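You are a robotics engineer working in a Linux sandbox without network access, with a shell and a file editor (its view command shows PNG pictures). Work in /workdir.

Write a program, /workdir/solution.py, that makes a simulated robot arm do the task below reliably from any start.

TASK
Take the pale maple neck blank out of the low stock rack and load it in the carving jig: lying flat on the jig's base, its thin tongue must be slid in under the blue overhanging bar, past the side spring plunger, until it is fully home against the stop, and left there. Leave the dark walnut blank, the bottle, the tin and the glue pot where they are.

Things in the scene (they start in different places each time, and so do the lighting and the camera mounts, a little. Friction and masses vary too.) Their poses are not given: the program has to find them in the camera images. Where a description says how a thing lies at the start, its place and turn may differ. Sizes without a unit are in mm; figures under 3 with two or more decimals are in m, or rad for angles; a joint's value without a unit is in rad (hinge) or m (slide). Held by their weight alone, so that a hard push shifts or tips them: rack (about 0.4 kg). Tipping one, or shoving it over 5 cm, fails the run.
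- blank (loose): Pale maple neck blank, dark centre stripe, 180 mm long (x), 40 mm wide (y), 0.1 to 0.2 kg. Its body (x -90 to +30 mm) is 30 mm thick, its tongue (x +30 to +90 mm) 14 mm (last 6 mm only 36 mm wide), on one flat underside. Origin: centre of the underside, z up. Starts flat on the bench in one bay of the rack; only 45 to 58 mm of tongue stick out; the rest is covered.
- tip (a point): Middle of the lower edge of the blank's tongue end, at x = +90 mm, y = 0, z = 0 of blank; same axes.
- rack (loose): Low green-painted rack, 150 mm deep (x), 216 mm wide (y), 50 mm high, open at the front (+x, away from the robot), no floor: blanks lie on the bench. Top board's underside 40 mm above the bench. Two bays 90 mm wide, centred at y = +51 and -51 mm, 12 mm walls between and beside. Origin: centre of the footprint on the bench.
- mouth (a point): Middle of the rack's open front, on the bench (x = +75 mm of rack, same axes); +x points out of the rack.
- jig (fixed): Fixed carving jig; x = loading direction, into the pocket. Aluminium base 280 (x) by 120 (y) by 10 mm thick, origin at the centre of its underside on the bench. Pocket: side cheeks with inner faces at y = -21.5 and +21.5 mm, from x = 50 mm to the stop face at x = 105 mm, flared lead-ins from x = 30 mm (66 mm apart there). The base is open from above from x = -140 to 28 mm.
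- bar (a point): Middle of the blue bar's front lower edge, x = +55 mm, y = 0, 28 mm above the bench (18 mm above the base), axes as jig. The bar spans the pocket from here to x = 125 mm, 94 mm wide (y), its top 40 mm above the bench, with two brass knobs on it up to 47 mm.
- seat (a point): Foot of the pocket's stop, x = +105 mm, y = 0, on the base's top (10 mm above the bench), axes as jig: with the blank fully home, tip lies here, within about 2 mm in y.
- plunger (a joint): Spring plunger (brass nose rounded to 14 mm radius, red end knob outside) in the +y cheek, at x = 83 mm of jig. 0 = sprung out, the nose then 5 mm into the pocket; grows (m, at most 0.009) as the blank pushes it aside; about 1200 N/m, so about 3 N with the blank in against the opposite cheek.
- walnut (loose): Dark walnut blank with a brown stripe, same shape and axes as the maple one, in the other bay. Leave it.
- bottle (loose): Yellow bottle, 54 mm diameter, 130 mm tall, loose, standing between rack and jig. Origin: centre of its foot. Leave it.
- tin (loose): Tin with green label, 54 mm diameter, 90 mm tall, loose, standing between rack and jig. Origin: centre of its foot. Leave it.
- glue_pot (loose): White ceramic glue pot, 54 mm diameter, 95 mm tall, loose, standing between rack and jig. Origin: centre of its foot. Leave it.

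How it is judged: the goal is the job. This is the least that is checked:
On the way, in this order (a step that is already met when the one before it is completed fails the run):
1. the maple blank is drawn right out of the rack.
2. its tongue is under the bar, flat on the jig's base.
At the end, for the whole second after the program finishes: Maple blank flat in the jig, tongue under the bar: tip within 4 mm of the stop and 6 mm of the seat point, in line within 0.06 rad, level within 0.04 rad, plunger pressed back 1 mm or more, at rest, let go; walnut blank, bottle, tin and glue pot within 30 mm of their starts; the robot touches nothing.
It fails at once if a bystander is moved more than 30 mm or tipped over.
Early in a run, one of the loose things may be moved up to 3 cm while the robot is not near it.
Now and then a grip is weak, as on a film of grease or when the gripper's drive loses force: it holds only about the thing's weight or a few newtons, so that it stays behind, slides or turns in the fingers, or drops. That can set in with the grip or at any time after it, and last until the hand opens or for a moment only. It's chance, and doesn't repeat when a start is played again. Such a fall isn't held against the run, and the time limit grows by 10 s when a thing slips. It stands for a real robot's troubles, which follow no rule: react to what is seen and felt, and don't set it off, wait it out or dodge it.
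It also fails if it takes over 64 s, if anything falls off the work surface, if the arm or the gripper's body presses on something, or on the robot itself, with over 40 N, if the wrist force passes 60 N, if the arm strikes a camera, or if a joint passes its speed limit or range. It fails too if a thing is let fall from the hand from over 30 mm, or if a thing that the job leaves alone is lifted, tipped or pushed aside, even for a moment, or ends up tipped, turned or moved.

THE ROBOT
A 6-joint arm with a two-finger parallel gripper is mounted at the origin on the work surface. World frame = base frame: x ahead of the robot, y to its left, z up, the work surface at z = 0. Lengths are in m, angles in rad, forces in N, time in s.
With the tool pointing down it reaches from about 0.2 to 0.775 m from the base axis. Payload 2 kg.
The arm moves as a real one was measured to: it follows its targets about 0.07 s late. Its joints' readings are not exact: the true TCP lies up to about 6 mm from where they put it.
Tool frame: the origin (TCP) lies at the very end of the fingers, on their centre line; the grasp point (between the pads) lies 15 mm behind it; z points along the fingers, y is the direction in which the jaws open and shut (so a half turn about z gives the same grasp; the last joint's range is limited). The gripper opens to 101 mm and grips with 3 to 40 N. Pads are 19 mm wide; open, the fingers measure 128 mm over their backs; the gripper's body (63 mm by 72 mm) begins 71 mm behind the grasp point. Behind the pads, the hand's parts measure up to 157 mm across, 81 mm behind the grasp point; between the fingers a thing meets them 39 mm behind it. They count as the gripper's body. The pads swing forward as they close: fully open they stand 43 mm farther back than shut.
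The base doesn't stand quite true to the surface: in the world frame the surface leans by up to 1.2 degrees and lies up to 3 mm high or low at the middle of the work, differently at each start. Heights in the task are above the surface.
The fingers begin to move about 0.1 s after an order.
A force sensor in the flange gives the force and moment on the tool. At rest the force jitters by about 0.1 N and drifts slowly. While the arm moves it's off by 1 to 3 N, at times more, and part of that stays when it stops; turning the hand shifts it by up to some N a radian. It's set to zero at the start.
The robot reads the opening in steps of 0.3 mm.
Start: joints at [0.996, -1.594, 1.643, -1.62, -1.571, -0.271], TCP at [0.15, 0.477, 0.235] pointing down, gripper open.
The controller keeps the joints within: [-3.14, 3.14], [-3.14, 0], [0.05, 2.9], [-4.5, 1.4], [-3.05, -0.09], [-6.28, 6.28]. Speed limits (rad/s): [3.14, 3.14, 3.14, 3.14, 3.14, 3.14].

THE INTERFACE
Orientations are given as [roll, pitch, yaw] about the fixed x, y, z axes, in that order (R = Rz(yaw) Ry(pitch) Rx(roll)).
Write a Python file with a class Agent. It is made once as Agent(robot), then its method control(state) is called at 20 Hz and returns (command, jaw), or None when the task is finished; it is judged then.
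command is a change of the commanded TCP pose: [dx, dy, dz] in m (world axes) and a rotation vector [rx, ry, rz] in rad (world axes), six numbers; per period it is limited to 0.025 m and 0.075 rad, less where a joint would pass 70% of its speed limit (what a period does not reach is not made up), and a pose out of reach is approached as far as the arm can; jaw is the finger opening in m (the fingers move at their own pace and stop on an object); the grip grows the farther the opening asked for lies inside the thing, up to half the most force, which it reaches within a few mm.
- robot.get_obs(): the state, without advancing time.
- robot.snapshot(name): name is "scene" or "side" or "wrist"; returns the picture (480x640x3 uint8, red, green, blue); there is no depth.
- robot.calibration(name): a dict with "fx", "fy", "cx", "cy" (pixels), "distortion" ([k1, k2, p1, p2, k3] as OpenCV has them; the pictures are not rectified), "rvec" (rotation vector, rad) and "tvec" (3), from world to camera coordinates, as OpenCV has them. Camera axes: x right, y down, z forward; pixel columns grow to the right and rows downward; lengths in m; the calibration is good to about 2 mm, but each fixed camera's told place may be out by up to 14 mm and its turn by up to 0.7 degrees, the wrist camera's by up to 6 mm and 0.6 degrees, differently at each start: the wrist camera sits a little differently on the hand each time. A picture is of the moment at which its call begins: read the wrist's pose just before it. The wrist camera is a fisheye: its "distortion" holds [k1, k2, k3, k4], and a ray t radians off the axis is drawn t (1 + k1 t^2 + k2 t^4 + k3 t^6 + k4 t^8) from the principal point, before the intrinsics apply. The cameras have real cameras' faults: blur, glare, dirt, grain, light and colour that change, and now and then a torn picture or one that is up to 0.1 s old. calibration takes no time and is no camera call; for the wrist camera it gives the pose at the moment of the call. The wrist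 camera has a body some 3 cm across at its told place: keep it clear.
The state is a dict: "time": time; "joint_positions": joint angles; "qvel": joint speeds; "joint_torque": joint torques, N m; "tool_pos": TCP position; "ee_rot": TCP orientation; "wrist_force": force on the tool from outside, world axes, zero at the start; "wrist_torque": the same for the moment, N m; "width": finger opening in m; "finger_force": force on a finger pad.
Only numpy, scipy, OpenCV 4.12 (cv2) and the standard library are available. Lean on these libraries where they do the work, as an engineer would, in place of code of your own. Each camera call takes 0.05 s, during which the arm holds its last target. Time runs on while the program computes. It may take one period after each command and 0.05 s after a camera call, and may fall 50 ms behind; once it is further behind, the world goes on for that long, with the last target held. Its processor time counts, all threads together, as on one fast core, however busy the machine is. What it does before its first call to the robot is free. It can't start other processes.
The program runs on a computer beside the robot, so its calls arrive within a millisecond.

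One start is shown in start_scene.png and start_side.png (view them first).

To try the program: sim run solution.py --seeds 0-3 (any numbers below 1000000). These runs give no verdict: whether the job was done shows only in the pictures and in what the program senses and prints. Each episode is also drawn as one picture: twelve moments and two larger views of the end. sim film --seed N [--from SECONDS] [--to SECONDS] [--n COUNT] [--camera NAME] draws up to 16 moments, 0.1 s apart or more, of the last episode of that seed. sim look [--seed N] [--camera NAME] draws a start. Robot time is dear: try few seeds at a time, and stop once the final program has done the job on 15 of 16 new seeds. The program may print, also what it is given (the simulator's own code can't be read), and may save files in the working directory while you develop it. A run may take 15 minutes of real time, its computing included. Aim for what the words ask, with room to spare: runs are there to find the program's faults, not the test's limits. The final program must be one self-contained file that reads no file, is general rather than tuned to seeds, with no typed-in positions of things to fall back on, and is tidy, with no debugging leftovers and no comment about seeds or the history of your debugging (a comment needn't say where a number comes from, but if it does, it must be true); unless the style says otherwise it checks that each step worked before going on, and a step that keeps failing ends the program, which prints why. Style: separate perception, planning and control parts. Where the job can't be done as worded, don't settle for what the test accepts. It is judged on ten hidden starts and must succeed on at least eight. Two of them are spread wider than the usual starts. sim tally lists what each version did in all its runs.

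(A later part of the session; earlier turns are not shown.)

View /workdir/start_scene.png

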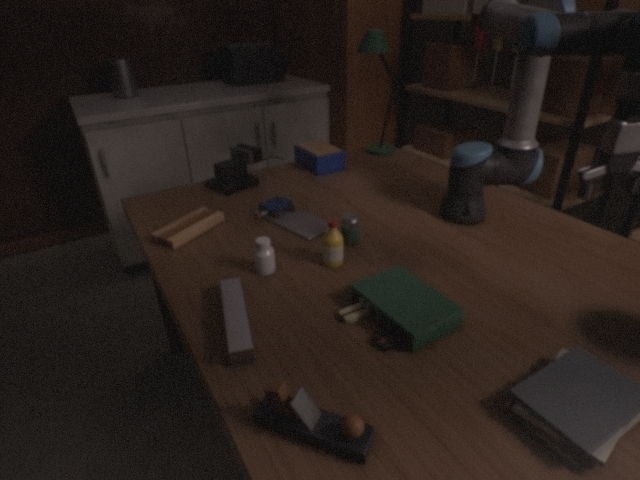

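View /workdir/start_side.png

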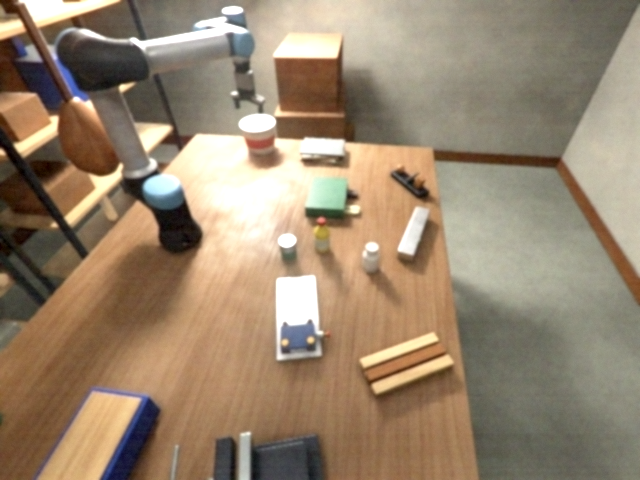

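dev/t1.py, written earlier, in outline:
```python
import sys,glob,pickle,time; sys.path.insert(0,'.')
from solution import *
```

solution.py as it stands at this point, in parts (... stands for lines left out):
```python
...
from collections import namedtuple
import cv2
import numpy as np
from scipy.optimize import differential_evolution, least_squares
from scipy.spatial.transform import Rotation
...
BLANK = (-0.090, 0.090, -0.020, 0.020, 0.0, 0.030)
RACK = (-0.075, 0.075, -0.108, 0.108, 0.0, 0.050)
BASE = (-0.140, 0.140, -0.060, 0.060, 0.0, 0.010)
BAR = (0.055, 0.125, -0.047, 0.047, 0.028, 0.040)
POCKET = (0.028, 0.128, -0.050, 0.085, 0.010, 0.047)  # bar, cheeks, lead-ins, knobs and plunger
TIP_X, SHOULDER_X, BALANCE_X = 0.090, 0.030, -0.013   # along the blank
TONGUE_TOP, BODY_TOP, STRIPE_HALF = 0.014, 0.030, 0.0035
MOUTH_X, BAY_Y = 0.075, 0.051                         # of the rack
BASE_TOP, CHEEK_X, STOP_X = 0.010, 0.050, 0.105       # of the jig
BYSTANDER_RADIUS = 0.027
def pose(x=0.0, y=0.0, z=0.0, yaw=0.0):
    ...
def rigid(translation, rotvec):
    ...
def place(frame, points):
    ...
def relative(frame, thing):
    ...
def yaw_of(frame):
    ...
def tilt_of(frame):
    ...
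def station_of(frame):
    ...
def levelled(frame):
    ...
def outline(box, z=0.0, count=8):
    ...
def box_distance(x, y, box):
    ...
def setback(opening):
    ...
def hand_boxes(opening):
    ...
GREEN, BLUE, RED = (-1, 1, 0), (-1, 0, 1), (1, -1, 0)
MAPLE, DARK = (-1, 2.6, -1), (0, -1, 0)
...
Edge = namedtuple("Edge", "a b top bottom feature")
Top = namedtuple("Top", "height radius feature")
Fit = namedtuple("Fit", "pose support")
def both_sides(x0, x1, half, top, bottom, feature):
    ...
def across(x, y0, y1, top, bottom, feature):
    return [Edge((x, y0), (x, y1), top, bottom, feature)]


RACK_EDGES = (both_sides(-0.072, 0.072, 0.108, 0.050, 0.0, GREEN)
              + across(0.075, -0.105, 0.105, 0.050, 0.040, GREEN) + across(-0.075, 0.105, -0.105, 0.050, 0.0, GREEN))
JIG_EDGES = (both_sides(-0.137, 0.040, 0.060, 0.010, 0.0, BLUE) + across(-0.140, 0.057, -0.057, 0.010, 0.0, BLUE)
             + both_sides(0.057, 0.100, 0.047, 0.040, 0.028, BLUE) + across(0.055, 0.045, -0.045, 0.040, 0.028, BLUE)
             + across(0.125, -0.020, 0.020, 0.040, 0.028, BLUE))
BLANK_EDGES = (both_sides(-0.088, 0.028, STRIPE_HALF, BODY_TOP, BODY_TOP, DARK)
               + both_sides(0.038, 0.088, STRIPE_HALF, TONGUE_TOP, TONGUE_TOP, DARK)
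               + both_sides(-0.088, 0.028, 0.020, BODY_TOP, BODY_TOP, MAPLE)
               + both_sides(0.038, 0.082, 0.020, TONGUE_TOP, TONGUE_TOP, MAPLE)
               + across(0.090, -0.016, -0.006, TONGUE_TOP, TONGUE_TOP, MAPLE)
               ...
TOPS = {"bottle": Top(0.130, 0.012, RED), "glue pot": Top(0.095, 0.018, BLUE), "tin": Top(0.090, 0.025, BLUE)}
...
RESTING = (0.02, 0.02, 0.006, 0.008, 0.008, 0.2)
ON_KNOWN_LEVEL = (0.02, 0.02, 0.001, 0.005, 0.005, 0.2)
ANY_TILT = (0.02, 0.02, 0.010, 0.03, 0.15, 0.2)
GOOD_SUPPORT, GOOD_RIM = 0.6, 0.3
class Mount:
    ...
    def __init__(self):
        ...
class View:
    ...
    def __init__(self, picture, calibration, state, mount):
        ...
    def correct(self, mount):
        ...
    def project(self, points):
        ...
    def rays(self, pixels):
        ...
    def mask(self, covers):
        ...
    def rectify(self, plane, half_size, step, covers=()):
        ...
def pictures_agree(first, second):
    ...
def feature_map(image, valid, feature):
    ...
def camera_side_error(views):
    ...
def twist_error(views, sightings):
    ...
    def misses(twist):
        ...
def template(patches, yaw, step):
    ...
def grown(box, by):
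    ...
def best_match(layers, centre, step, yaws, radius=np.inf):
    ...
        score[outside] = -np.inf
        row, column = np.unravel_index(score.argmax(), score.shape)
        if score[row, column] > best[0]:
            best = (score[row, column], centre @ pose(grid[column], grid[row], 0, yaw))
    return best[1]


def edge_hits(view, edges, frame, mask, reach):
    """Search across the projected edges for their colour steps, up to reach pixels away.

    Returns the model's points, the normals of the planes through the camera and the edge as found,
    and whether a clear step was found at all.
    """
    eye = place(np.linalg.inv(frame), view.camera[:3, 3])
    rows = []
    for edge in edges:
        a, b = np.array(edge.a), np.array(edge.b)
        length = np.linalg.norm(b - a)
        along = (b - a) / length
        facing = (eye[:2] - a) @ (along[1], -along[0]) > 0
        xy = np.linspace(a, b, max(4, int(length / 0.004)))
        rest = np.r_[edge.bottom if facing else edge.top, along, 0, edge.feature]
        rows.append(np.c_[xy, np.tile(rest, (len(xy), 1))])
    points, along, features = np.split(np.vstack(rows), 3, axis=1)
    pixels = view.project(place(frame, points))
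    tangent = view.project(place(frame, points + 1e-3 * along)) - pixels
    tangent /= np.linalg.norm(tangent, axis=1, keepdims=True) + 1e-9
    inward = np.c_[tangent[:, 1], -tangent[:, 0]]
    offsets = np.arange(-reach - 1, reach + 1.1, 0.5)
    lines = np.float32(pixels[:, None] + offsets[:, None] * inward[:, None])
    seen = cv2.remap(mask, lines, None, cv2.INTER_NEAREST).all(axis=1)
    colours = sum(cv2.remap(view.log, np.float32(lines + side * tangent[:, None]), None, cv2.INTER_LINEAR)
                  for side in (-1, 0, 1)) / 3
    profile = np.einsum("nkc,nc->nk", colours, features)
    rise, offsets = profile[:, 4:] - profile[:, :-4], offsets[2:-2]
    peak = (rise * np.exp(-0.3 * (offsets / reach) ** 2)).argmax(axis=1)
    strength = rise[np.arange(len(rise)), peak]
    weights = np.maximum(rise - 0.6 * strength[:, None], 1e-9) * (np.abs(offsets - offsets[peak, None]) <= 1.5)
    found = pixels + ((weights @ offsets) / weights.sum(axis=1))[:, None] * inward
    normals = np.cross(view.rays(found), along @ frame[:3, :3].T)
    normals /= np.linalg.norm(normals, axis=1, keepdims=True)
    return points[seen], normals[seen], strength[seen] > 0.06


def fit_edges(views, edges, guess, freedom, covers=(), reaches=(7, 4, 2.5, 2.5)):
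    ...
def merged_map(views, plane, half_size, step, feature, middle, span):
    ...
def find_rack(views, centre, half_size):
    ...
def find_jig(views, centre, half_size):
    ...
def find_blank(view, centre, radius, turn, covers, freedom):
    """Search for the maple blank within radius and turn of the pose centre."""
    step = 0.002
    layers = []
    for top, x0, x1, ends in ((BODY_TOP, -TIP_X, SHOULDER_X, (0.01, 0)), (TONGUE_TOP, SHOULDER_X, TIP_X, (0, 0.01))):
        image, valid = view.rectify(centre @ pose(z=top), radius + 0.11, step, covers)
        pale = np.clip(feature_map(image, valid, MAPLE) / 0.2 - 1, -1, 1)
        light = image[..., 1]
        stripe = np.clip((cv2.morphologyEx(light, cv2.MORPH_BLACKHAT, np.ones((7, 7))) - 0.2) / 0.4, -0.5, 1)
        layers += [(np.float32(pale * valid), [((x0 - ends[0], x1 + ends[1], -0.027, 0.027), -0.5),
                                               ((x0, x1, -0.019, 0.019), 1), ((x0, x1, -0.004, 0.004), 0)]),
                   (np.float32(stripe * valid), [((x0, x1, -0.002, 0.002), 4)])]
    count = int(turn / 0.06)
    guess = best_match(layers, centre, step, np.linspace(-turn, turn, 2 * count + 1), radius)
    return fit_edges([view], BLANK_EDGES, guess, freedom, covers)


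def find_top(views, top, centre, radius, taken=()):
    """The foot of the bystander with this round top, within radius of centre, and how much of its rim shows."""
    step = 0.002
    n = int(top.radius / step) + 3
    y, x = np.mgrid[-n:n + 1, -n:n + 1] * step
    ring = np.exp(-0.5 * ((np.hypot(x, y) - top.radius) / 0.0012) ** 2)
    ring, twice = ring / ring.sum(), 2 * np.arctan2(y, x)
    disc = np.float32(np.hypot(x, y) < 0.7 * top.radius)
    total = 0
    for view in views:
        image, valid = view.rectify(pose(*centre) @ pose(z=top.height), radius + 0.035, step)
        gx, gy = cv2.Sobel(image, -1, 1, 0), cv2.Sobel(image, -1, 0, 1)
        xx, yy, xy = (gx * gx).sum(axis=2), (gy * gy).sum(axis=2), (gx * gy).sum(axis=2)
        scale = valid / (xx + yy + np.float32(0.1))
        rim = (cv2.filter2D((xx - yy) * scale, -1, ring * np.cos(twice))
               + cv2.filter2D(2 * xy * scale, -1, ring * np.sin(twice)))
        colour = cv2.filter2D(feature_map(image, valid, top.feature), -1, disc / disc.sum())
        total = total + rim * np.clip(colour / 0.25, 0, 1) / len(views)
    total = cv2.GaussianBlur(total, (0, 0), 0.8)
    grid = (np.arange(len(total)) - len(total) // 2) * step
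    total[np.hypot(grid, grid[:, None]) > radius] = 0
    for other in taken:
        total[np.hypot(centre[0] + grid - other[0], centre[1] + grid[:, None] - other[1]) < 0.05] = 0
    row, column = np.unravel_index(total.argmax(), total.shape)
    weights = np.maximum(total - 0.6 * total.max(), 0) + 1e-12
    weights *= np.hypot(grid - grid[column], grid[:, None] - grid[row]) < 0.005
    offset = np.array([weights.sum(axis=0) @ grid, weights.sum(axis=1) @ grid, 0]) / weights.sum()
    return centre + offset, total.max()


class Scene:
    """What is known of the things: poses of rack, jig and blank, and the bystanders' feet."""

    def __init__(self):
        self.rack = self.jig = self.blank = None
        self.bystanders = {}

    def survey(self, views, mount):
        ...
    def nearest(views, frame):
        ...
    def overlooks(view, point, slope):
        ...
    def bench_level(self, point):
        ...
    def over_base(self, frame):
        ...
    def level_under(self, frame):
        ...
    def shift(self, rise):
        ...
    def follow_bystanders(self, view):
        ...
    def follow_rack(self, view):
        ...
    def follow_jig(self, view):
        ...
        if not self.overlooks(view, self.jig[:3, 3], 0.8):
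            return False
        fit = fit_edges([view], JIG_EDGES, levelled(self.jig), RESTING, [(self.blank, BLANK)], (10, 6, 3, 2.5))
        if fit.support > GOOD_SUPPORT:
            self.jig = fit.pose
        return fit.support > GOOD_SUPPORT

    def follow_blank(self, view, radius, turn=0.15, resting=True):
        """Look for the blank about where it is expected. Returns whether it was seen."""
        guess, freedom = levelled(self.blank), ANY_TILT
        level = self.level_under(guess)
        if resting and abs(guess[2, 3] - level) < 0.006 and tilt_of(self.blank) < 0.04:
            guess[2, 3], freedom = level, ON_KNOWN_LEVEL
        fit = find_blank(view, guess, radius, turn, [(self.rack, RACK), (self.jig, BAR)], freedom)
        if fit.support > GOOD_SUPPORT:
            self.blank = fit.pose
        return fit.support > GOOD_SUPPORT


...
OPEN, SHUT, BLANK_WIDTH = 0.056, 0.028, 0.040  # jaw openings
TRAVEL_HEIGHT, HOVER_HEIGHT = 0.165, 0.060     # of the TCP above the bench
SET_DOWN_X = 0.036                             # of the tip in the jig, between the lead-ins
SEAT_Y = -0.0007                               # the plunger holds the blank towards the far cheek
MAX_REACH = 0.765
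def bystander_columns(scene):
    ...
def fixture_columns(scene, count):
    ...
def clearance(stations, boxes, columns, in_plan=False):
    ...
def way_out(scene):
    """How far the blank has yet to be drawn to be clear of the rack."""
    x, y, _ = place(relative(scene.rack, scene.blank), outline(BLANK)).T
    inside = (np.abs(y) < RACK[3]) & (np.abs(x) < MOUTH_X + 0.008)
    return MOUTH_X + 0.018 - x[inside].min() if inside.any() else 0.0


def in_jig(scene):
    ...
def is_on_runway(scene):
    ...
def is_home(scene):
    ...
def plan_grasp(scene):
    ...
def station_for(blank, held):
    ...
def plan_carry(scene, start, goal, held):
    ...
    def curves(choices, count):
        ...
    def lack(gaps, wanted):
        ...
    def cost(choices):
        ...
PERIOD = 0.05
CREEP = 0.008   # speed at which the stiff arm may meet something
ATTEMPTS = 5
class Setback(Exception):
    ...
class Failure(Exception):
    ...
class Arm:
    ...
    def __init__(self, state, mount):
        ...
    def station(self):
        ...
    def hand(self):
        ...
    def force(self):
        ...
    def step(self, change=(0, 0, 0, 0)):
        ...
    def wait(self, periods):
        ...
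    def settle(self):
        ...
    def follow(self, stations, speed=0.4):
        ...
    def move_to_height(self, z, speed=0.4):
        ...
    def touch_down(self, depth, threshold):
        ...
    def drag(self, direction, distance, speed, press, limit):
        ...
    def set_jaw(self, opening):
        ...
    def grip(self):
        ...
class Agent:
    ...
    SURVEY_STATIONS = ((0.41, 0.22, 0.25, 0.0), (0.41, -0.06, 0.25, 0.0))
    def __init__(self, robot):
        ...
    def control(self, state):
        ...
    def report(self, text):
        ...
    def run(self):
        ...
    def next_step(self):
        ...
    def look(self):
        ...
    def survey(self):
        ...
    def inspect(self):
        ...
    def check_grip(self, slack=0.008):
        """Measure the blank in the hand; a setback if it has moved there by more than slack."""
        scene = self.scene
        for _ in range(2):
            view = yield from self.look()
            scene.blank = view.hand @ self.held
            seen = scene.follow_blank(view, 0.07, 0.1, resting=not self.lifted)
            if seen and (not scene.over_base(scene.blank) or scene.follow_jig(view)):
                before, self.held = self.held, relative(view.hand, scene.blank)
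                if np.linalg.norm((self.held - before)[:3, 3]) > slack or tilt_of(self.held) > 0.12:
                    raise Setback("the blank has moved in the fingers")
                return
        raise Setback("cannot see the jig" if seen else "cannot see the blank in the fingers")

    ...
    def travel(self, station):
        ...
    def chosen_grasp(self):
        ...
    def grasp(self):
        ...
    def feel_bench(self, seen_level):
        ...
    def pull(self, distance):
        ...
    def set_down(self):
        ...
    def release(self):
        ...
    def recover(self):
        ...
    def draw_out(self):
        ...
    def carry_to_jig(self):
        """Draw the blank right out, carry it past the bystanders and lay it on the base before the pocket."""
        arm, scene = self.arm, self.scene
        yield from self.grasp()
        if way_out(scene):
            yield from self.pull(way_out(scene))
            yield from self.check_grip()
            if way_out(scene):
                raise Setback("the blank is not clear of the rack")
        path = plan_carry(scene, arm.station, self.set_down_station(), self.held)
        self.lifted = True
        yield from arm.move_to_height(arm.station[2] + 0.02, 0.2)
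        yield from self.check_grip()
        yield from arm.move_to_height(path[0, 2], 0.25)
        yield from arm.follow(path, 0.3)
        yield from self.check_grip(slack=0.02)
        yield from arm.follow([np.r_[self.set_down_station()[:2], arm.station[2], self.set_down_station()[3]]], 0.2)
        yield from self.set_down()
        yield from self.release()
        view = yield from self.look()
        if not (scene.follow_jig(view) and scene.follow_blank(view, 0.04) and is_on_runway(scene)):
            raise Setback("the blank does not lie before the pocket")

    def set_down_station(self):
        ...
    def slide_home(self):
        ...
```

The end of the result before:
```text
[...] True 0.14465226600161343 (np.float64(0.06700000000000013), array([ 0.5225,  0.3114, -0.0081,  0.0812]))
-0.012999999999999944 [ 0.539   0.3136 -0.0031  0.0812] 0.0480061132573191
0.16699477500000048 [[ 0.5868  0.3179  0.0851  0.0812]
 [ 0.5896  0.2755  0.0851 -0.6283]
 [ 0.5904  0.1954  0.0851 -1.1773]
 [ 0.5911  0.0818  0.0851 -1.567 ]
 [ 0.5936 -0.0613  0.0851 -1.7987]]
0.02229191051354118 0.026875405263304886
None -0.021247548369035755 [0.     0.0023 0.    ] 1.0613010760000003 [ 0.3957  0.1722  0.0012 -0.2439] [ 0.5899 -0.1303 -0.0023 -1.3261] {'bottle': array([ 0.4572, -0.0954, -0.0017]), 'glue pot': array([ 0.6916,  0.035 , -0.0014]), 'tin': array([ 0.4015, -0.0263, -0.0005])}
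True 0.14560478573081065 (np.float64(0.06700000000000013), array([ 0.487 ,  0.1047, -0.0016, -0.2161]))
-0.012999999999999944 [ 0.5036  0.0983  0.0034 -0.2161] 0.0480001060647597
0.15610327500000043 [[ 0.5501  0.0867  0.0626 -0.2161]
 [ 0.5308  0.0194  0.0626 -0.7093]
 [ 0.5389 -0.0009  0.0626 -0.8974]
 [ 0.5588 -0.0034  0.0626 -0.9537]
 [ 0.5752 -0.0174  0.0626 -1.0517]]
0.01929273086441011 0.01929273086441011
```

```bash
cd /workdir; sim run dev/rec.py --seeds 0-1
```

```text
seed 0: ran (44.97 s, 2.17 s of it while the program computed)
  peaks (forces smoothed over 0.04 s; joint_speed as a share of its limit): {'wrist_N': 17.78, 'joint_speed': 0.35}
  printed:
    REC 145841
      5.5 s  draw_out
     14.3 s  carry_to_jig
     24.7 s  slide_home
     33.3 s  slide_home
     34.8 s  setback: the blank is not where it was
     36.1 s  slide_home
     37.4 s  setback: the blank is not where it was
     38.7 s  slide_home
     39.8 s  setback: the blank is not where it was
     41.1 s  slide_home
     42.2 s  setback: the blank is not where it was
     43.5 s  giving up: step 'slide_home' keeps failing
    mount -0.021246875478541965 [ 0.      0.0023 -0.0027] pics [2, 2, 2, 2, 2, 2, 2, 2, 2, 2, 2, 2, 2, 2, 2, 2, 2, 2, 2, 2, 2, 2]
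    final (array([ 0.0556, -0.0012,  0.0117]), np.float64(-0.004138756530576675))
    0r0.61 0j0.59 0r1.00 1r0.90 0j1.00 1j1.00 0r1.00 1j1.00 2r1.00 2j1.00 2b1.00 3b1.00 4r1.00 4j1.00 4b1.00 5b1.00 6b1.00 7b1.00 8b0.93 8j0.91 9j0.92 9b0.96 10b1.00 10j0.93 11j1.00 11b0.55 12j1.00 12b0.55 12b0.56 13j0.99 13b0.62 14b0.53 15j0.99 15b0.66 16b0.52 17j1.00 17b0.63 18b0.53 19j1.00 19b0.63 20b0.53 21j1.00 21b0.65
seed 1: ran (36.23 s, 0.98 s of it while the program computed)
  peaks (forces smoothed over 0.04 s; joint_speed as a share of its limit): {'wrist_N': 16.58, 'joint_speed': 0.3}
  printed:
    REC 320854
      6.2 s  draw_out
     15.0 s  carry_to_jig
     28.1 s  slide_home
     34.7 s  done: the tip is seen -0.5 mm from the stop
    mount -0.023951142697208935 [ 0.     -0.0037 -0.0016] pics [2, 2, 2, 3, 2, 2, 2, 2, 2, 2, 2, 2]
    final (array([ 0.1055, -0.0012,  0.01  ]), np.float64(-0.005032923343386485))
    0r0.59 0j0.64 0r0.77 1r1.00 0j1.00 1j1.00 0r0.78 1j0.99 2r0.91 2b1.00 3b1.00 4r0.93 4b1.00 5b1.00 6b1.00 7b1.00 8b0.87 8j1.00 9j0.98 9b0.95 10b0.99 10j0.98 11j1.00 11b1.00
seed 0 drawn, picture: /workdir/pics/film_6_0.png
seed 1 drawn, picture: /workdir/pics/film_6_1.png
2 run
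```

```bash
cd /workdir; cat > dev/show.py <<'E'
import sys,pickle; sys.path.insert(0,'.'); sys.path.insert(0,'dev')
from solution import *
from t1 import draw
def load(n): return pickle.load(open(f'dev/data/r_{n}.pk','rb'))
def mk(v):
    m=Mount(); m.__dict__.update(v['mount']); p=v['pics']
    return View(cv2.addWeighted(p[-1],.5,p[-2],.5,0),v['c'],v['o'],m)
if __name__=='__main__':
    D=load(sys.argv[1]); o=[]
    for i in map(int,sys.argv[2].split(',')):
        v=mk(D['views'][i]); im=cv2.resize(D['views'][i]['pics'][-1][...,::-1],None,fx=2,fy=2,interpolation=cv2.INTER_CUBIC)
        if len(sys.argv)<4:
          for f in D['fits']:
            if f[0]==i: v.camera=f[4]; draw(im,v,dict(rack=RACK_EDGES,jig=JIG_EDGES,blank=BLANK_EDGES)[f[1]],f[2],(0,0,255) if f[1]!='blank' else (255,0,0))
        im=im[60:720,300:920].copy(); cv2.putText(im,f"{i} t={D['views'][i]['o']['time']:.1f}",(5,20),0,.7,(0,255,0),2); o.append(im)
    while len(o)%3: o.append(o[0]*0)
    cv2.imwrite('dev/a.png',np.vstack([np.hstack(o[i:i+3]) for i in range(0,len(o),3)]))
E
python3 dev/show.py 145841 3,6,8,10,11,12
```

View /workdir/dev/a.png

View /workdir/pics/film_6_1.png

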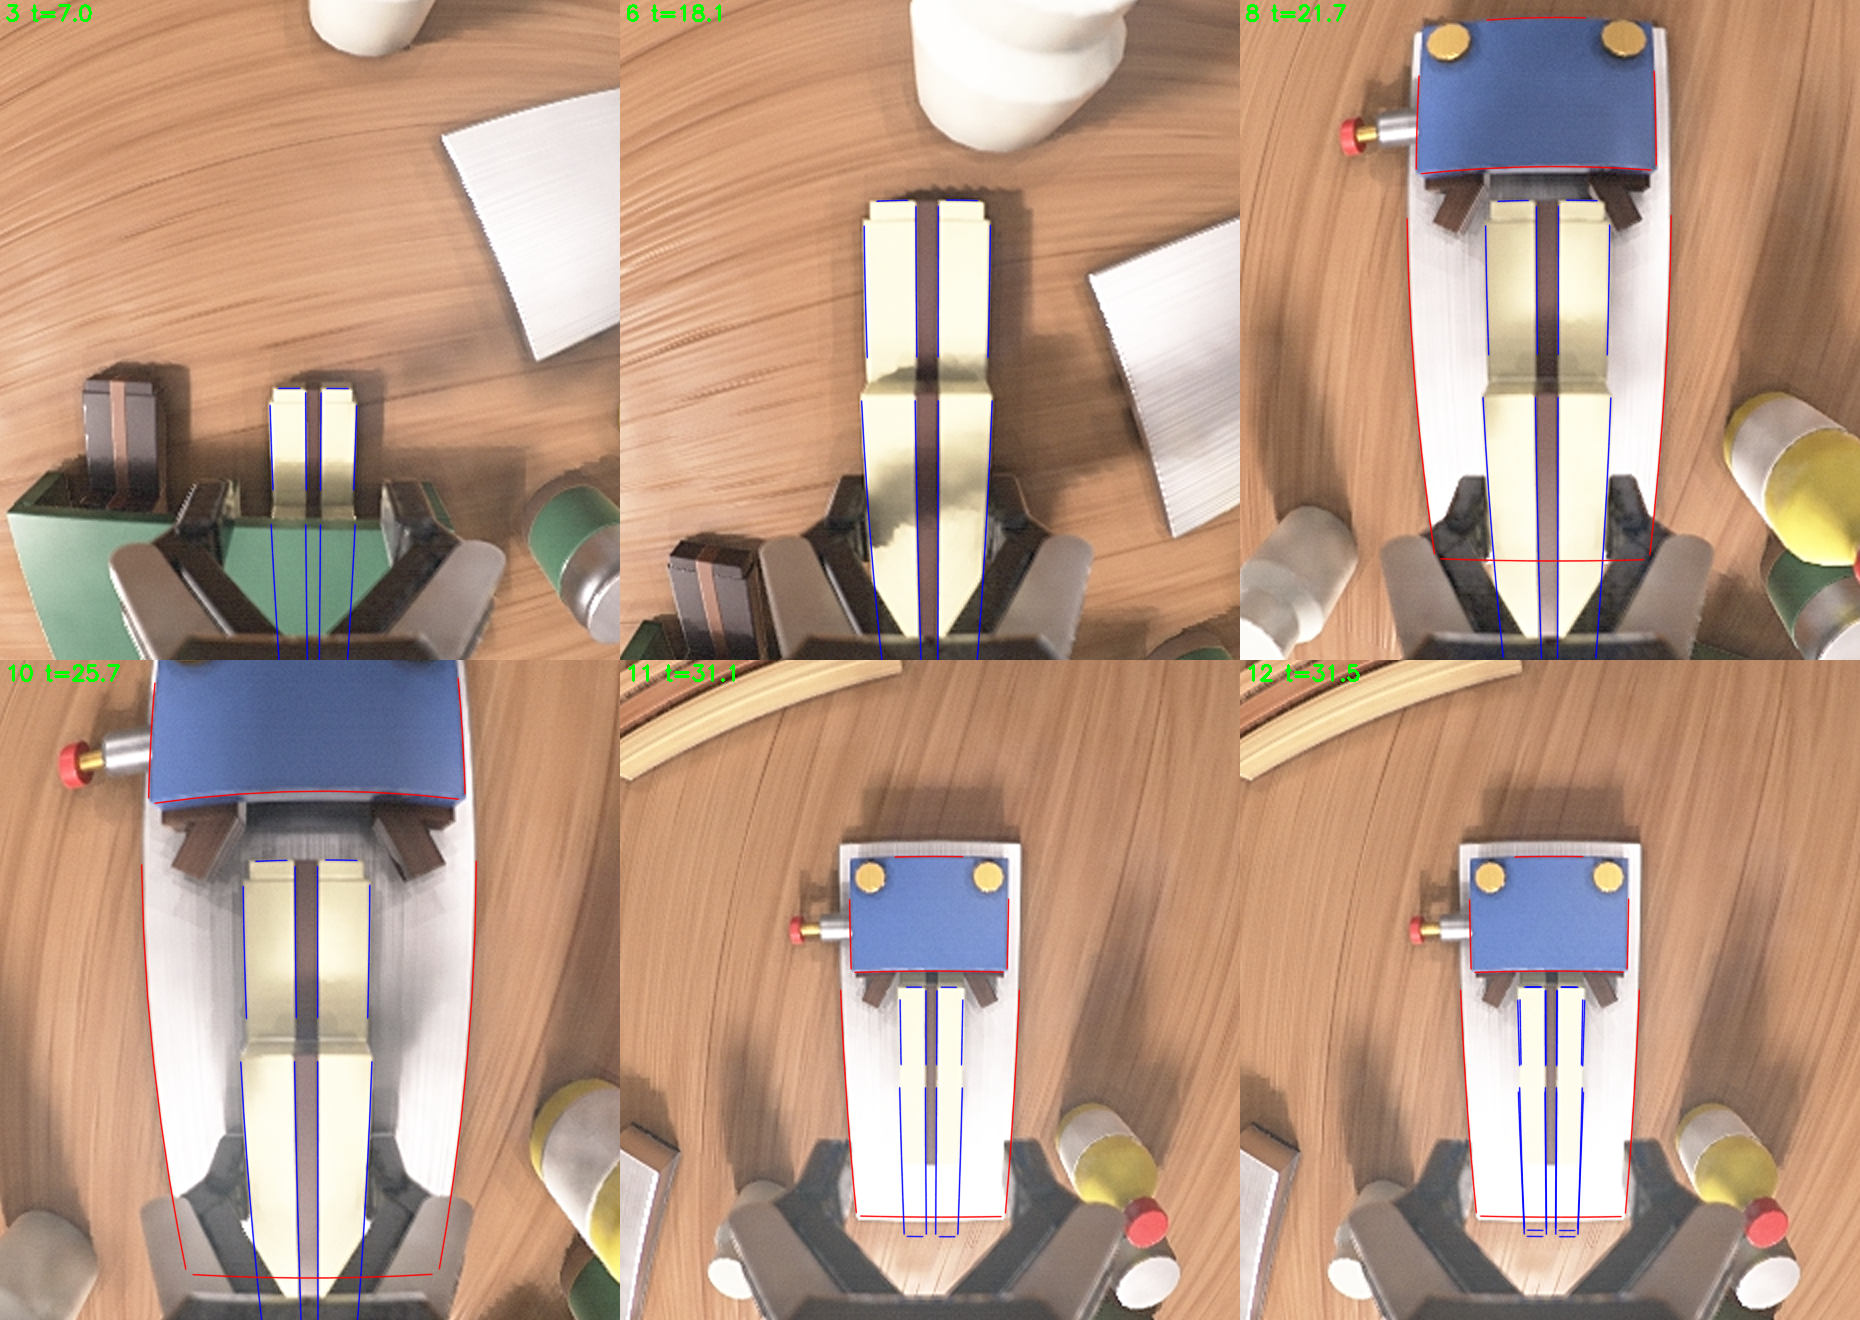

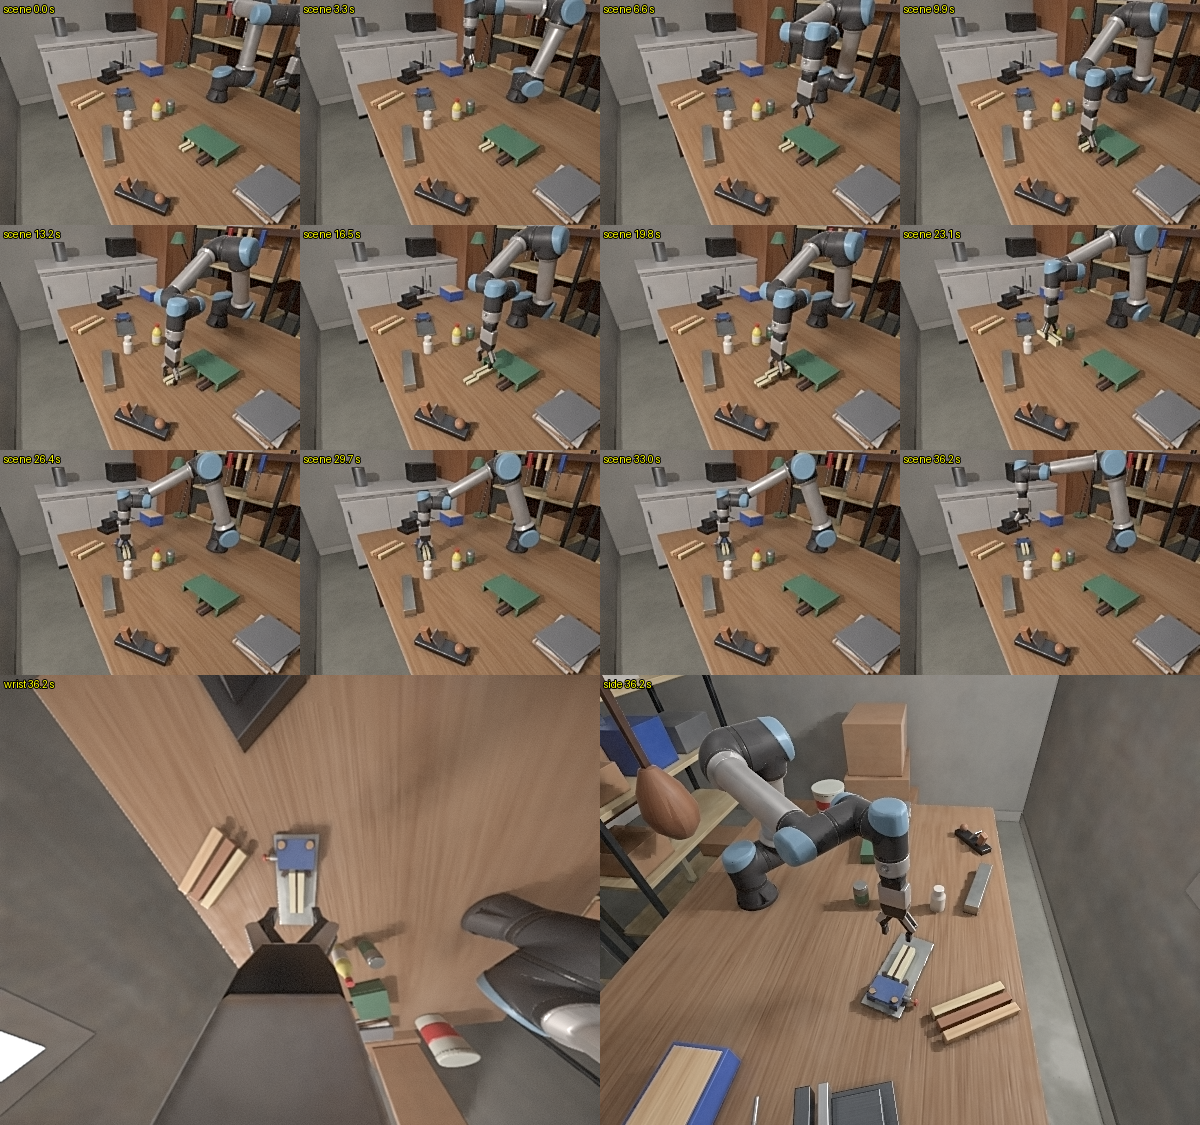

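```bash
cd /workdir; python3 - <<'E'
s=open('solution.py').read()
def rep(a,b):
    global s
    assert s.count(a)==1,a
    s=s.replace(a,b)
rep('''               + across(0.090, -0.016''','''               + across(-0.090, 0.002, -0.002, BODY_TOP, BODY_TOP, DARK)
               + across(0.090, -0.016''')
rep("- 0.2) / 0.4, -0.5, 1)","- 0.22) / 0.18, -1, 1)")
rep("-0.027, 0.027), -0.5),","-0.028, 0.028), -1),")
rep("((x0, x1, -0.019, 0.019), 1), ((x0, x1, -0.004, 0.004), 0)]),","((x0, x1, -0.019, 0.019), 0.6), ((x0, x1, -0.004, 0.004), 0)]),")
rep("[((x0, x1, -0.002, 0.002), 4)]","[((x0, x1, -0.002, 0.002), 6)]")
rep('''    return points[seen], normals[seen], strength[seen] > 0.06
''','''    clear = strength > 0.06
    washed_out = (colours[..., 1].min(axis=1) > np.log(245)) & (features.sum(axis=1) >= 0)
    seen &= clear | ~washed_out
    return points[seen], normals[seen], clear[seen]
''')
open('solution.py','w').write(s)
E
cat > dev/reg.py <<'E'
import sys,glob,os; sys.path.insert(0,'dev')
from show import *
np.set_printoptions(precision=1,suppress=True,linewidth=170)
rng=np.random.default_rng(0)
names=sys.argv[1:] or [os.path.basename(f)[2:8] for f in sorted(glob.glob('dev/data/r_*'))]
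tot=bad=0
for n in names:
    D=load(n)
    for i,v in enumerate(D['views']):
        F=[f for f in D['fits'] if f[0]==i and f[1]=='blank']
        if not F or (n=='145841' and i>12): continue
        f=F[0]; sc=dict(v['scene'])
        for g in D['fits']:
            if g[0]==i and g[1]!='blank' and g[3]>.6: sc[g[1]]=g[2]
        cov=[(sc['rack'],RACK),(sc['jig'],BAR)]; c=levelled(f[2])
        ref=find_blank(mk(v),c,.1,.2,cov,ON_KNOWN_LEVEL)
        d=(relative(f[2],ref.pose)[:3,3])*1e3
        if np.abs(d).max()>1.5 or ref.support<.8: print(n,i,'ref differs',d,round(ref.support,2),round(f[3],2))
        for gain in (.35,1.4,1.0):
            w=dict(v); g=gain*np.exp(rng.normal(0,.07,3))
            w['pics']=[np.clip(p*g+rng.normal(0,3,p.shape),0,255).astype(np.uint8) for p in v['pics'][-2:]]
            turn=.2 if gain!=1 else 1.5
            r=find_blank(mk(w),c@pose(*rng.uniform(-.06,.06,2),0,rng.uniform(-.6,.6)*turn),.11,turn,cov,ON_KNOWN_LEVEL)
            d=station_of(relative(ref.pose,r.pose))*1e3; tot+=1
            if np.abs(d[:3]).max()>2 or abs(d[3])>25 or r.support<.65: bad+=1; print(n,i,gain,d,round(r.support,2))
print(bad,'of',tot)
E
OMP_NUM_THREADS=1 python3 dev/reg.py
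cat > dev/plot.py <<'E'
import sys; sys.path.insert(0,'dev')
from show import *
o=[]
for n in sys.argv[1:]:
    D=load(n); T=D['tr']; im=np.full((420,1800,3),255,np.uint8); k=1800/T[-1,0]
    c,s=np.cos(T[:,4]),np.sin(T[:,4]); F=T[:,10:13]
    for y in range(-20,21,10): cv2.line(im,(0,210-y*8),(1800,210-y*8),(210,210,210))
    for t in range(0,int(T[-1,0]),2): cv2.putText(im,str(t),(int(t*k),415),0,.4,(0,0,0))
    for v,col in ((c*F[:,0]+s*F[:,1],(0,0,255)),(c*F[:,1]-s*F[:,0],(0,160,0)),(F[:,2],(255,0,0)),(T[:,9],(0,170,255)),(T[:,8]*1e3-64,(0,0,0)),(T[:,3]*100,(160,160,160))):
        cv2.polylines(im,[np.int32(np.c_[T[:,0]*k,210-v*8])],False,col,1,cv2.LINE_AA)
    cv2.putText(im,n,(5,15),0,.5,(0,0,0)); o.append(im)
cv2.imwrite('dev/b.png',np.vstack(o))
E
python3 dev/plot.py 145841 320854
python3 - <<'E'
import sys; sys.path.insert(0,'dev')
from show import *
np.set_printoptions(precision=4,suppress=True,linewidth=170)
for n in ('145841','320854'):
  D=load(n); sc=D['views'][7]['scene']
  print({k:place(np.linalg.inv(sc['blank']),v) for k,v in sc['bystanders'].items()}, station_of(relative(sc['rack'],sc['blank'])))
  for f in D['fits'][6:21]: print(f[0],f[1],station_of(f[2]),round(tilt_of(f[2]),3))
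E
```

View /workdir/dev/b.png

```text
145841 3 1.4 [ 2.6 -0.6 -0.   8.6] 0.86
145841 5 0.35 [ 8.8 -0.1 -0.4 -0.3] 0.89
145841 6 1.4 [-10.9  -0.1  -0.5  -2.1] 0.78
145841 11 ref differs [61.8 -0.1  0.1] 1.0 0.55
145841 11 1.4 [21.1 -0.  -0.1 -1.2] 0.84
145841 12 ref differs [61.8 -0.1  0.1] 1.0 0.55
145841 12 1.4 [20.6 -0.1 -0.1 -1.5] 0.85
320854 5 1.4 [ 8.1 -0.  -0.  -0. ] 0.87
320854 8 ref differs [57.9 -0.9  2.6] 0.61 0.87
320854 8 1.4 [-57.8   0.1  -0.2   9.4] 0.82
320854 10 1.4 [ 7.1 -0.  -0.   0.6] 0.87
8 of 63
{'bottle': array([-0.065 , -0.1984, -0.0052]), 'glue pot': array([ 0.1383, -0.0228, -0.0053]), 'tin': array([-0.1327, -0.1433, -0.0025])} [ 0.1836 -0.0468 -0.0009  0.0389]
0 rack [ 0.3954  0.1713  0.0023 -0.2444] 0.01
1 jig [ 0.5891 -0.131  -0.0022 -1.3252] 0.005
2 rack [ 0.3936  0.1727  0.0029 -0.2463] 0.001
2 jig [ 0.5905 -0.1349 -0.0052 -1.3256] 0.021
2 blank [ 0.4212  0.1188  0.003  -0.2149] 0.0
3 blank [ 0.4206  0.1179  0.0029 -0.2172] 0.001
4 rack [ 0.393   0.1732  0.001  -0.2437] 0.0
4 jig [ 0.5902 -0.1338 -0.0071 -1.3248] 0.016
4 blank [ 0.5133  0.0959 -0.0005 -0.2062] 0.001
5 blank [ 0.5132  0.0949  0.0003 -0.2054] 0.001
6 blank [ 0.5598  0.0835  0.     -0.2048] 0.002
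7 blank [ 0.5595  0.0841  0.0232 -0.2076] 0.024
8 blank [ 0.5762 -0.0821  0.0514 -1.3251] 0.017
8 jig [ 0.5943 -0.1312 -0.0052 -1.3247] 0.01
9 jig [ 0.5938 -0.1311 -0.0049 -1.3244] 0.007
{'bottle': array([-0.125 , -0.2928, -0.0027]), 'glue pot': array([ 0.0541, -0.3094, -0.0031]), 'tin': array([-0.2313, -0.2941, -0.0025])} [ 0.1829 -0.0566 -0.0009  0.0054]
0 rack [ 0.4115  0.3611 -0.0011  0.0986] 0.013
1 jig [ 0.5791 -0.2782 -0.0084 -1.8695] 0.017
2 rack [ 0.4129  0.3558 -0.003   0.0927] 0.002
2 blank [ 0.4564  0.3026 -0.0029  0.0937] 0.0
3 blank [ 0.4586  0.3033 -0.0028  0.0851] 0.001
4 rack [ 0.4126  0.3564 -0.004   0.0888] 0.0
4 blank [ 0.5488  0.3119 -0.0042  0.0909] 0.0
5 blank [ 0.5489  0.3116 -0.0041  0.0905] 0.0
6 blank [ 0.5998  0.3162 -0.0049  0.0942] 0.001
7 blank [0.5997 0.3163 0.0148 0.0946] 0.017
8 blank [ 0.5946 -0.2263  0.0834 -1.8659] 0.049
8 jig [ 0.5841 -0.2755 -0.0056 -1.8688] 0.007
9 jig [ 0.5839 -0.2753 -0.0059 -1.8693] 0.009
9 blank [ 0.5995 -0.2245  0.0052 -1.8741] 0.002
10 blank [ 0.5998 -0.2248  0.0054 -1.8719] 0.002
```

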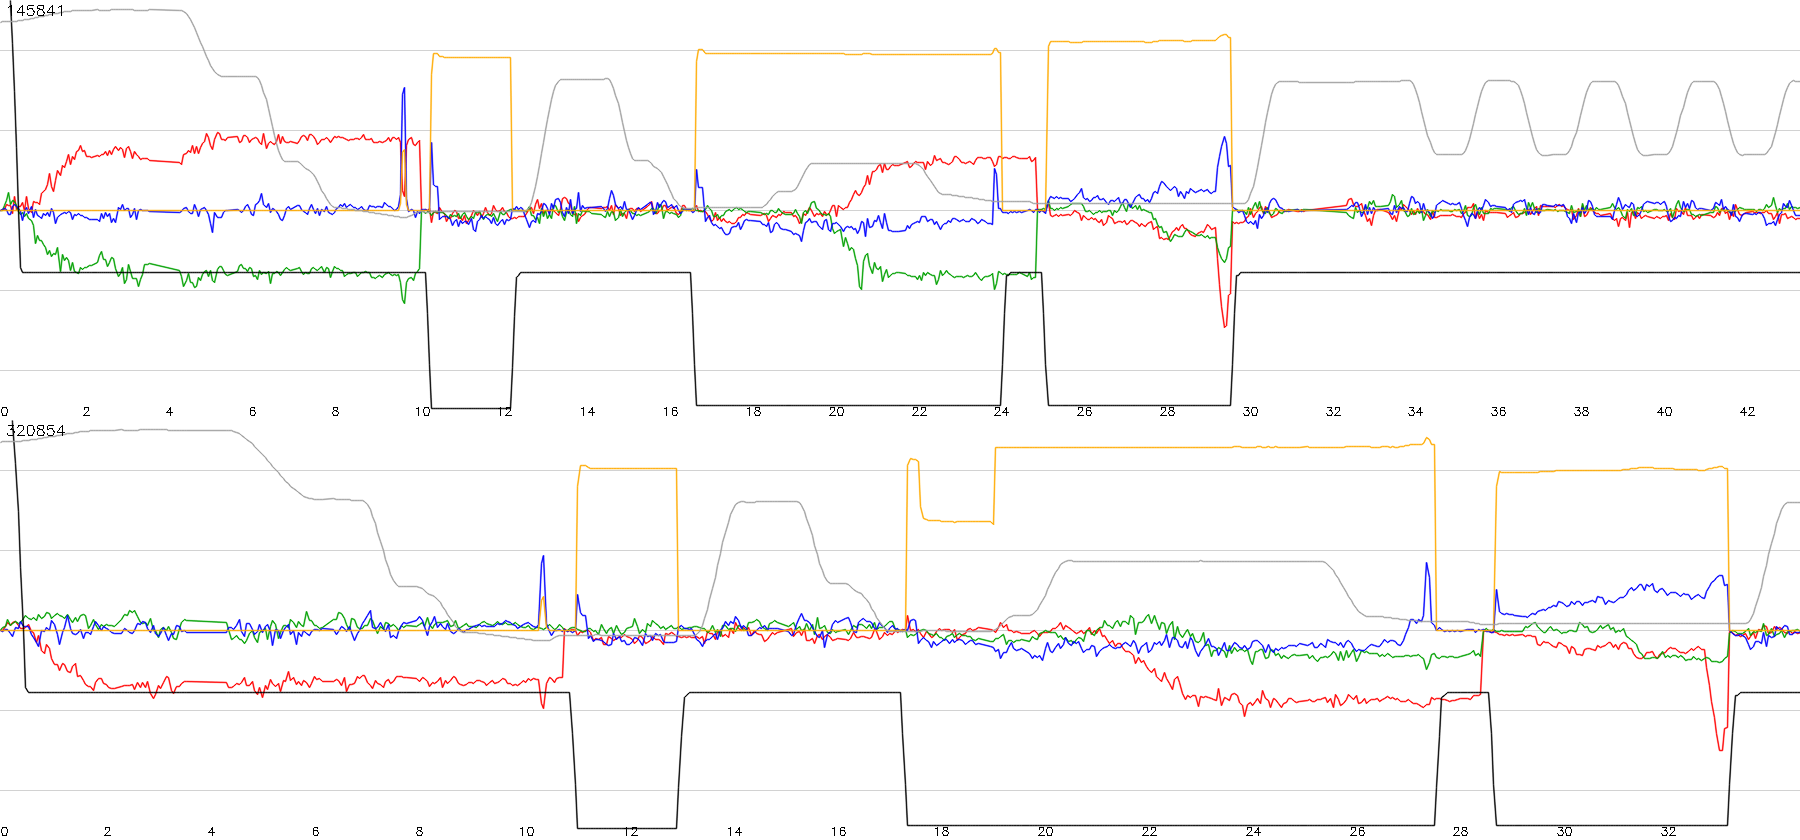

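```bash
cd /workdir; python3 - <<'E'
s=open('solution.py').read()
def rep(a,b):
    global s
    assert s.count(a)==1,a
    s=s.replace(a,b)
a=s.index('def edge_hits'); b=s.index('    pixels = view.project(place(frame, points))\n    tangent')
s=s[:a]+'''def edge_samples(view, edges, frame):
    """Points on the edges as this view shows them, with their directions and features, in the model's frame."""
    eye = place(np.linalg.inv(frame), view.camera[:3, 3])
    rows = []
    for edge in edges:
        a, b = np.array(edge.a), np.array(edge.b)
        length = np.linalg.norm(b - a)
        along = (b - a) / length
        facing = (eye[:2] - a) @ (along[1], -along[0]) > 0
        xy = np.linspace(a, b, max(4, int(length / 0.004)))
        rest = np.r_[edge.bottom if facing else edge.top, along, 0, edge.feature]
        rows.append(np.c_[xy, np.tile(rest, (len(xy), 1))])
    return np.split(np.vstack(rows), 3, axis=1)


def edge_hits(view, edges, frame, mask, reach):
    """Search across the projected edges for their colour steps, up to reach pixels away.

    Returns the model's visible points, the normals of the planes through the camera and the edge as found,
    and whether a clear step was found at all.
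    """
    points, along, features = edge_samples(view, edges, frame)
'''+s[b:]
rep('''    return fit_edges([view], BLANK_EDGES, guess, freedom, covers)
''','''    guess = fit_edges([view], BLANK_EDGES, guess, freedom, covers, (7, 4)).pose
    guess = best_lengthwise(view, guess, centre, min(radius, 0.07), covers)
    return fit_edges([view], BLANK_EDGES, guess, freedom, covers, (4, 2.5, 2.5))


def best_lengthwise(view, frame, expected, span, covers):
    """Shift the blank along itself, where its long edges say little, to where its ends and step fit best."""
    points, along, features = edge_samples(view, BLANK_EDGES, frame)
    inward = np.cross((0, 0, 1), along) * 0.0012
    shifts = np.arange(-span, span, 0.0015)
    mask, sides, seen = view.mask(covers), [], True
    for side in (points + inward, points - inward):
        moved = side + shifts[:, None, None] * np.array([1, 0, 0])
        pixels = np.float32(view.project(place(frame, moved)).reshape(len(shifts), -1, 2))
        sides.append(cv2.remap(view.log, pixels, None, cv2.INTER_LINEAR))
        seen = seen & (cv2.remap(mask, pixels, None, cv2.INTER_NEAREST) > 0)
    evidence = np.tanh(np.maximum(((sides[0] - sides[1]) * features).sum(axis=2), 0) / 0.3) - 0.35
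    score = (evidence * seen) @ np.where(along[:, 1] == 0, 1, 3)
    score -= 60 * np.abs(shifts - relative(frame, expected)[0, 3])
    return frame @ pose(shifts[score.argmax()])
''')
rep('''    def follow_blank(self, view, radius, turn=0.15, resting=True):''','''    def follow_blank(self, view, radius, turn=0.15, resting=True, lifted=False):''')
rep('''        fit = find_blank(view, guess, radius, turn, [(self.rack, RACK), (self.jig, BAR)], freedom)
''','''        covers = [] if lifted else [(self.rack, RACK), (self.jig, BAR)]
        fit = find_blank(view, guess, radius, turn, covers, freedom)
''')
rep("resting=not self.lifted)","resting=not self.lifted, lifted=self.lifted)")
rep('''    inside = (np.abs(y) < RACK[3]) & (np.abs(x) < MOUTH_X + 0.008)
    return MOUTH_X + 0.018 - x[inside].min() if inside.any() else 0.0
''','''    inside = (np.abs(y) < RACK[3]) & (np.abs(x) < MOUTH_X + 0.004)
    return MOUTH_X + 0.018 - x[inside].min() if inside.any() else 0.0


def plan_last_pull(scene):
    """The way out, cut a little short if that keeps the tip off a bystander."""
    distances = way_out(scene) - np.linspace(0, 0.010, 6)
    stations = station_of(scene.blank) + distances[:, None] * levelled(scene.rack)[:, 0]
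    return distances[np.minimum(clearance(stations, [BLANK], bystander_columns(scene)), 0.015).argmax()]
''')
rep("            yield from self.pull(way_out(scene))\n","            yield from self.pull(plan_last_pull(scene))\n")
open('solution.py','w').write(s)
s=open('dev/reg.py').read()
rep("f=F[0]; sc","f=F[0 if n in('145841','320854') else 1]; sc")
rep("c=levelled(f[2])\n","c=levelled(f[2]); FR=ON_KNOWN_LEVEL\n        if f[2][2,3]-sc['jig'][2,3]>.025: cov=[]; FR=ANY_TILT\n")
s=s.replace("cov,ON_KNOWN_LEVEL","cov,FR")
open('dev/reg.py','w').write(s)
E
OMP_NUM_THREADS=1 python3 dev/reg.py
```

```text
145841 3 1.4 [ 2.7 -0.6  0.3  8.7] 0.86
145841 5 ref differs [-0.2  0.1  1.9] 1.0 1.0
145841 6 ref differs [-0.2  0.1  1.7] 1.0 1.0
145841 8 0.35 [-0.5  0.2  2.5 -1.4] 0.84
145841 8 1.4 [ 0.5  0.4  3.1 -3.9] 0.95
145841 8 1.0 [-0.4  0.3  2.7 -1.4] 0.91
145841 10 1.4 [ 0.4 -0.   2.1 -0. ] 0.97
145841 11 ref differs [61.9 -0.1  0.3] 1.0 0.55
145841 11 1.4 [32.3 -0.  -0.2 -0.9] 0.8
145841 12 ref differs [61.8 -0.1  0.3] 1.0 0.55
145841 12 1.4 [32.   0.1 -0.1  0.8] 0.84
7 of 63
```

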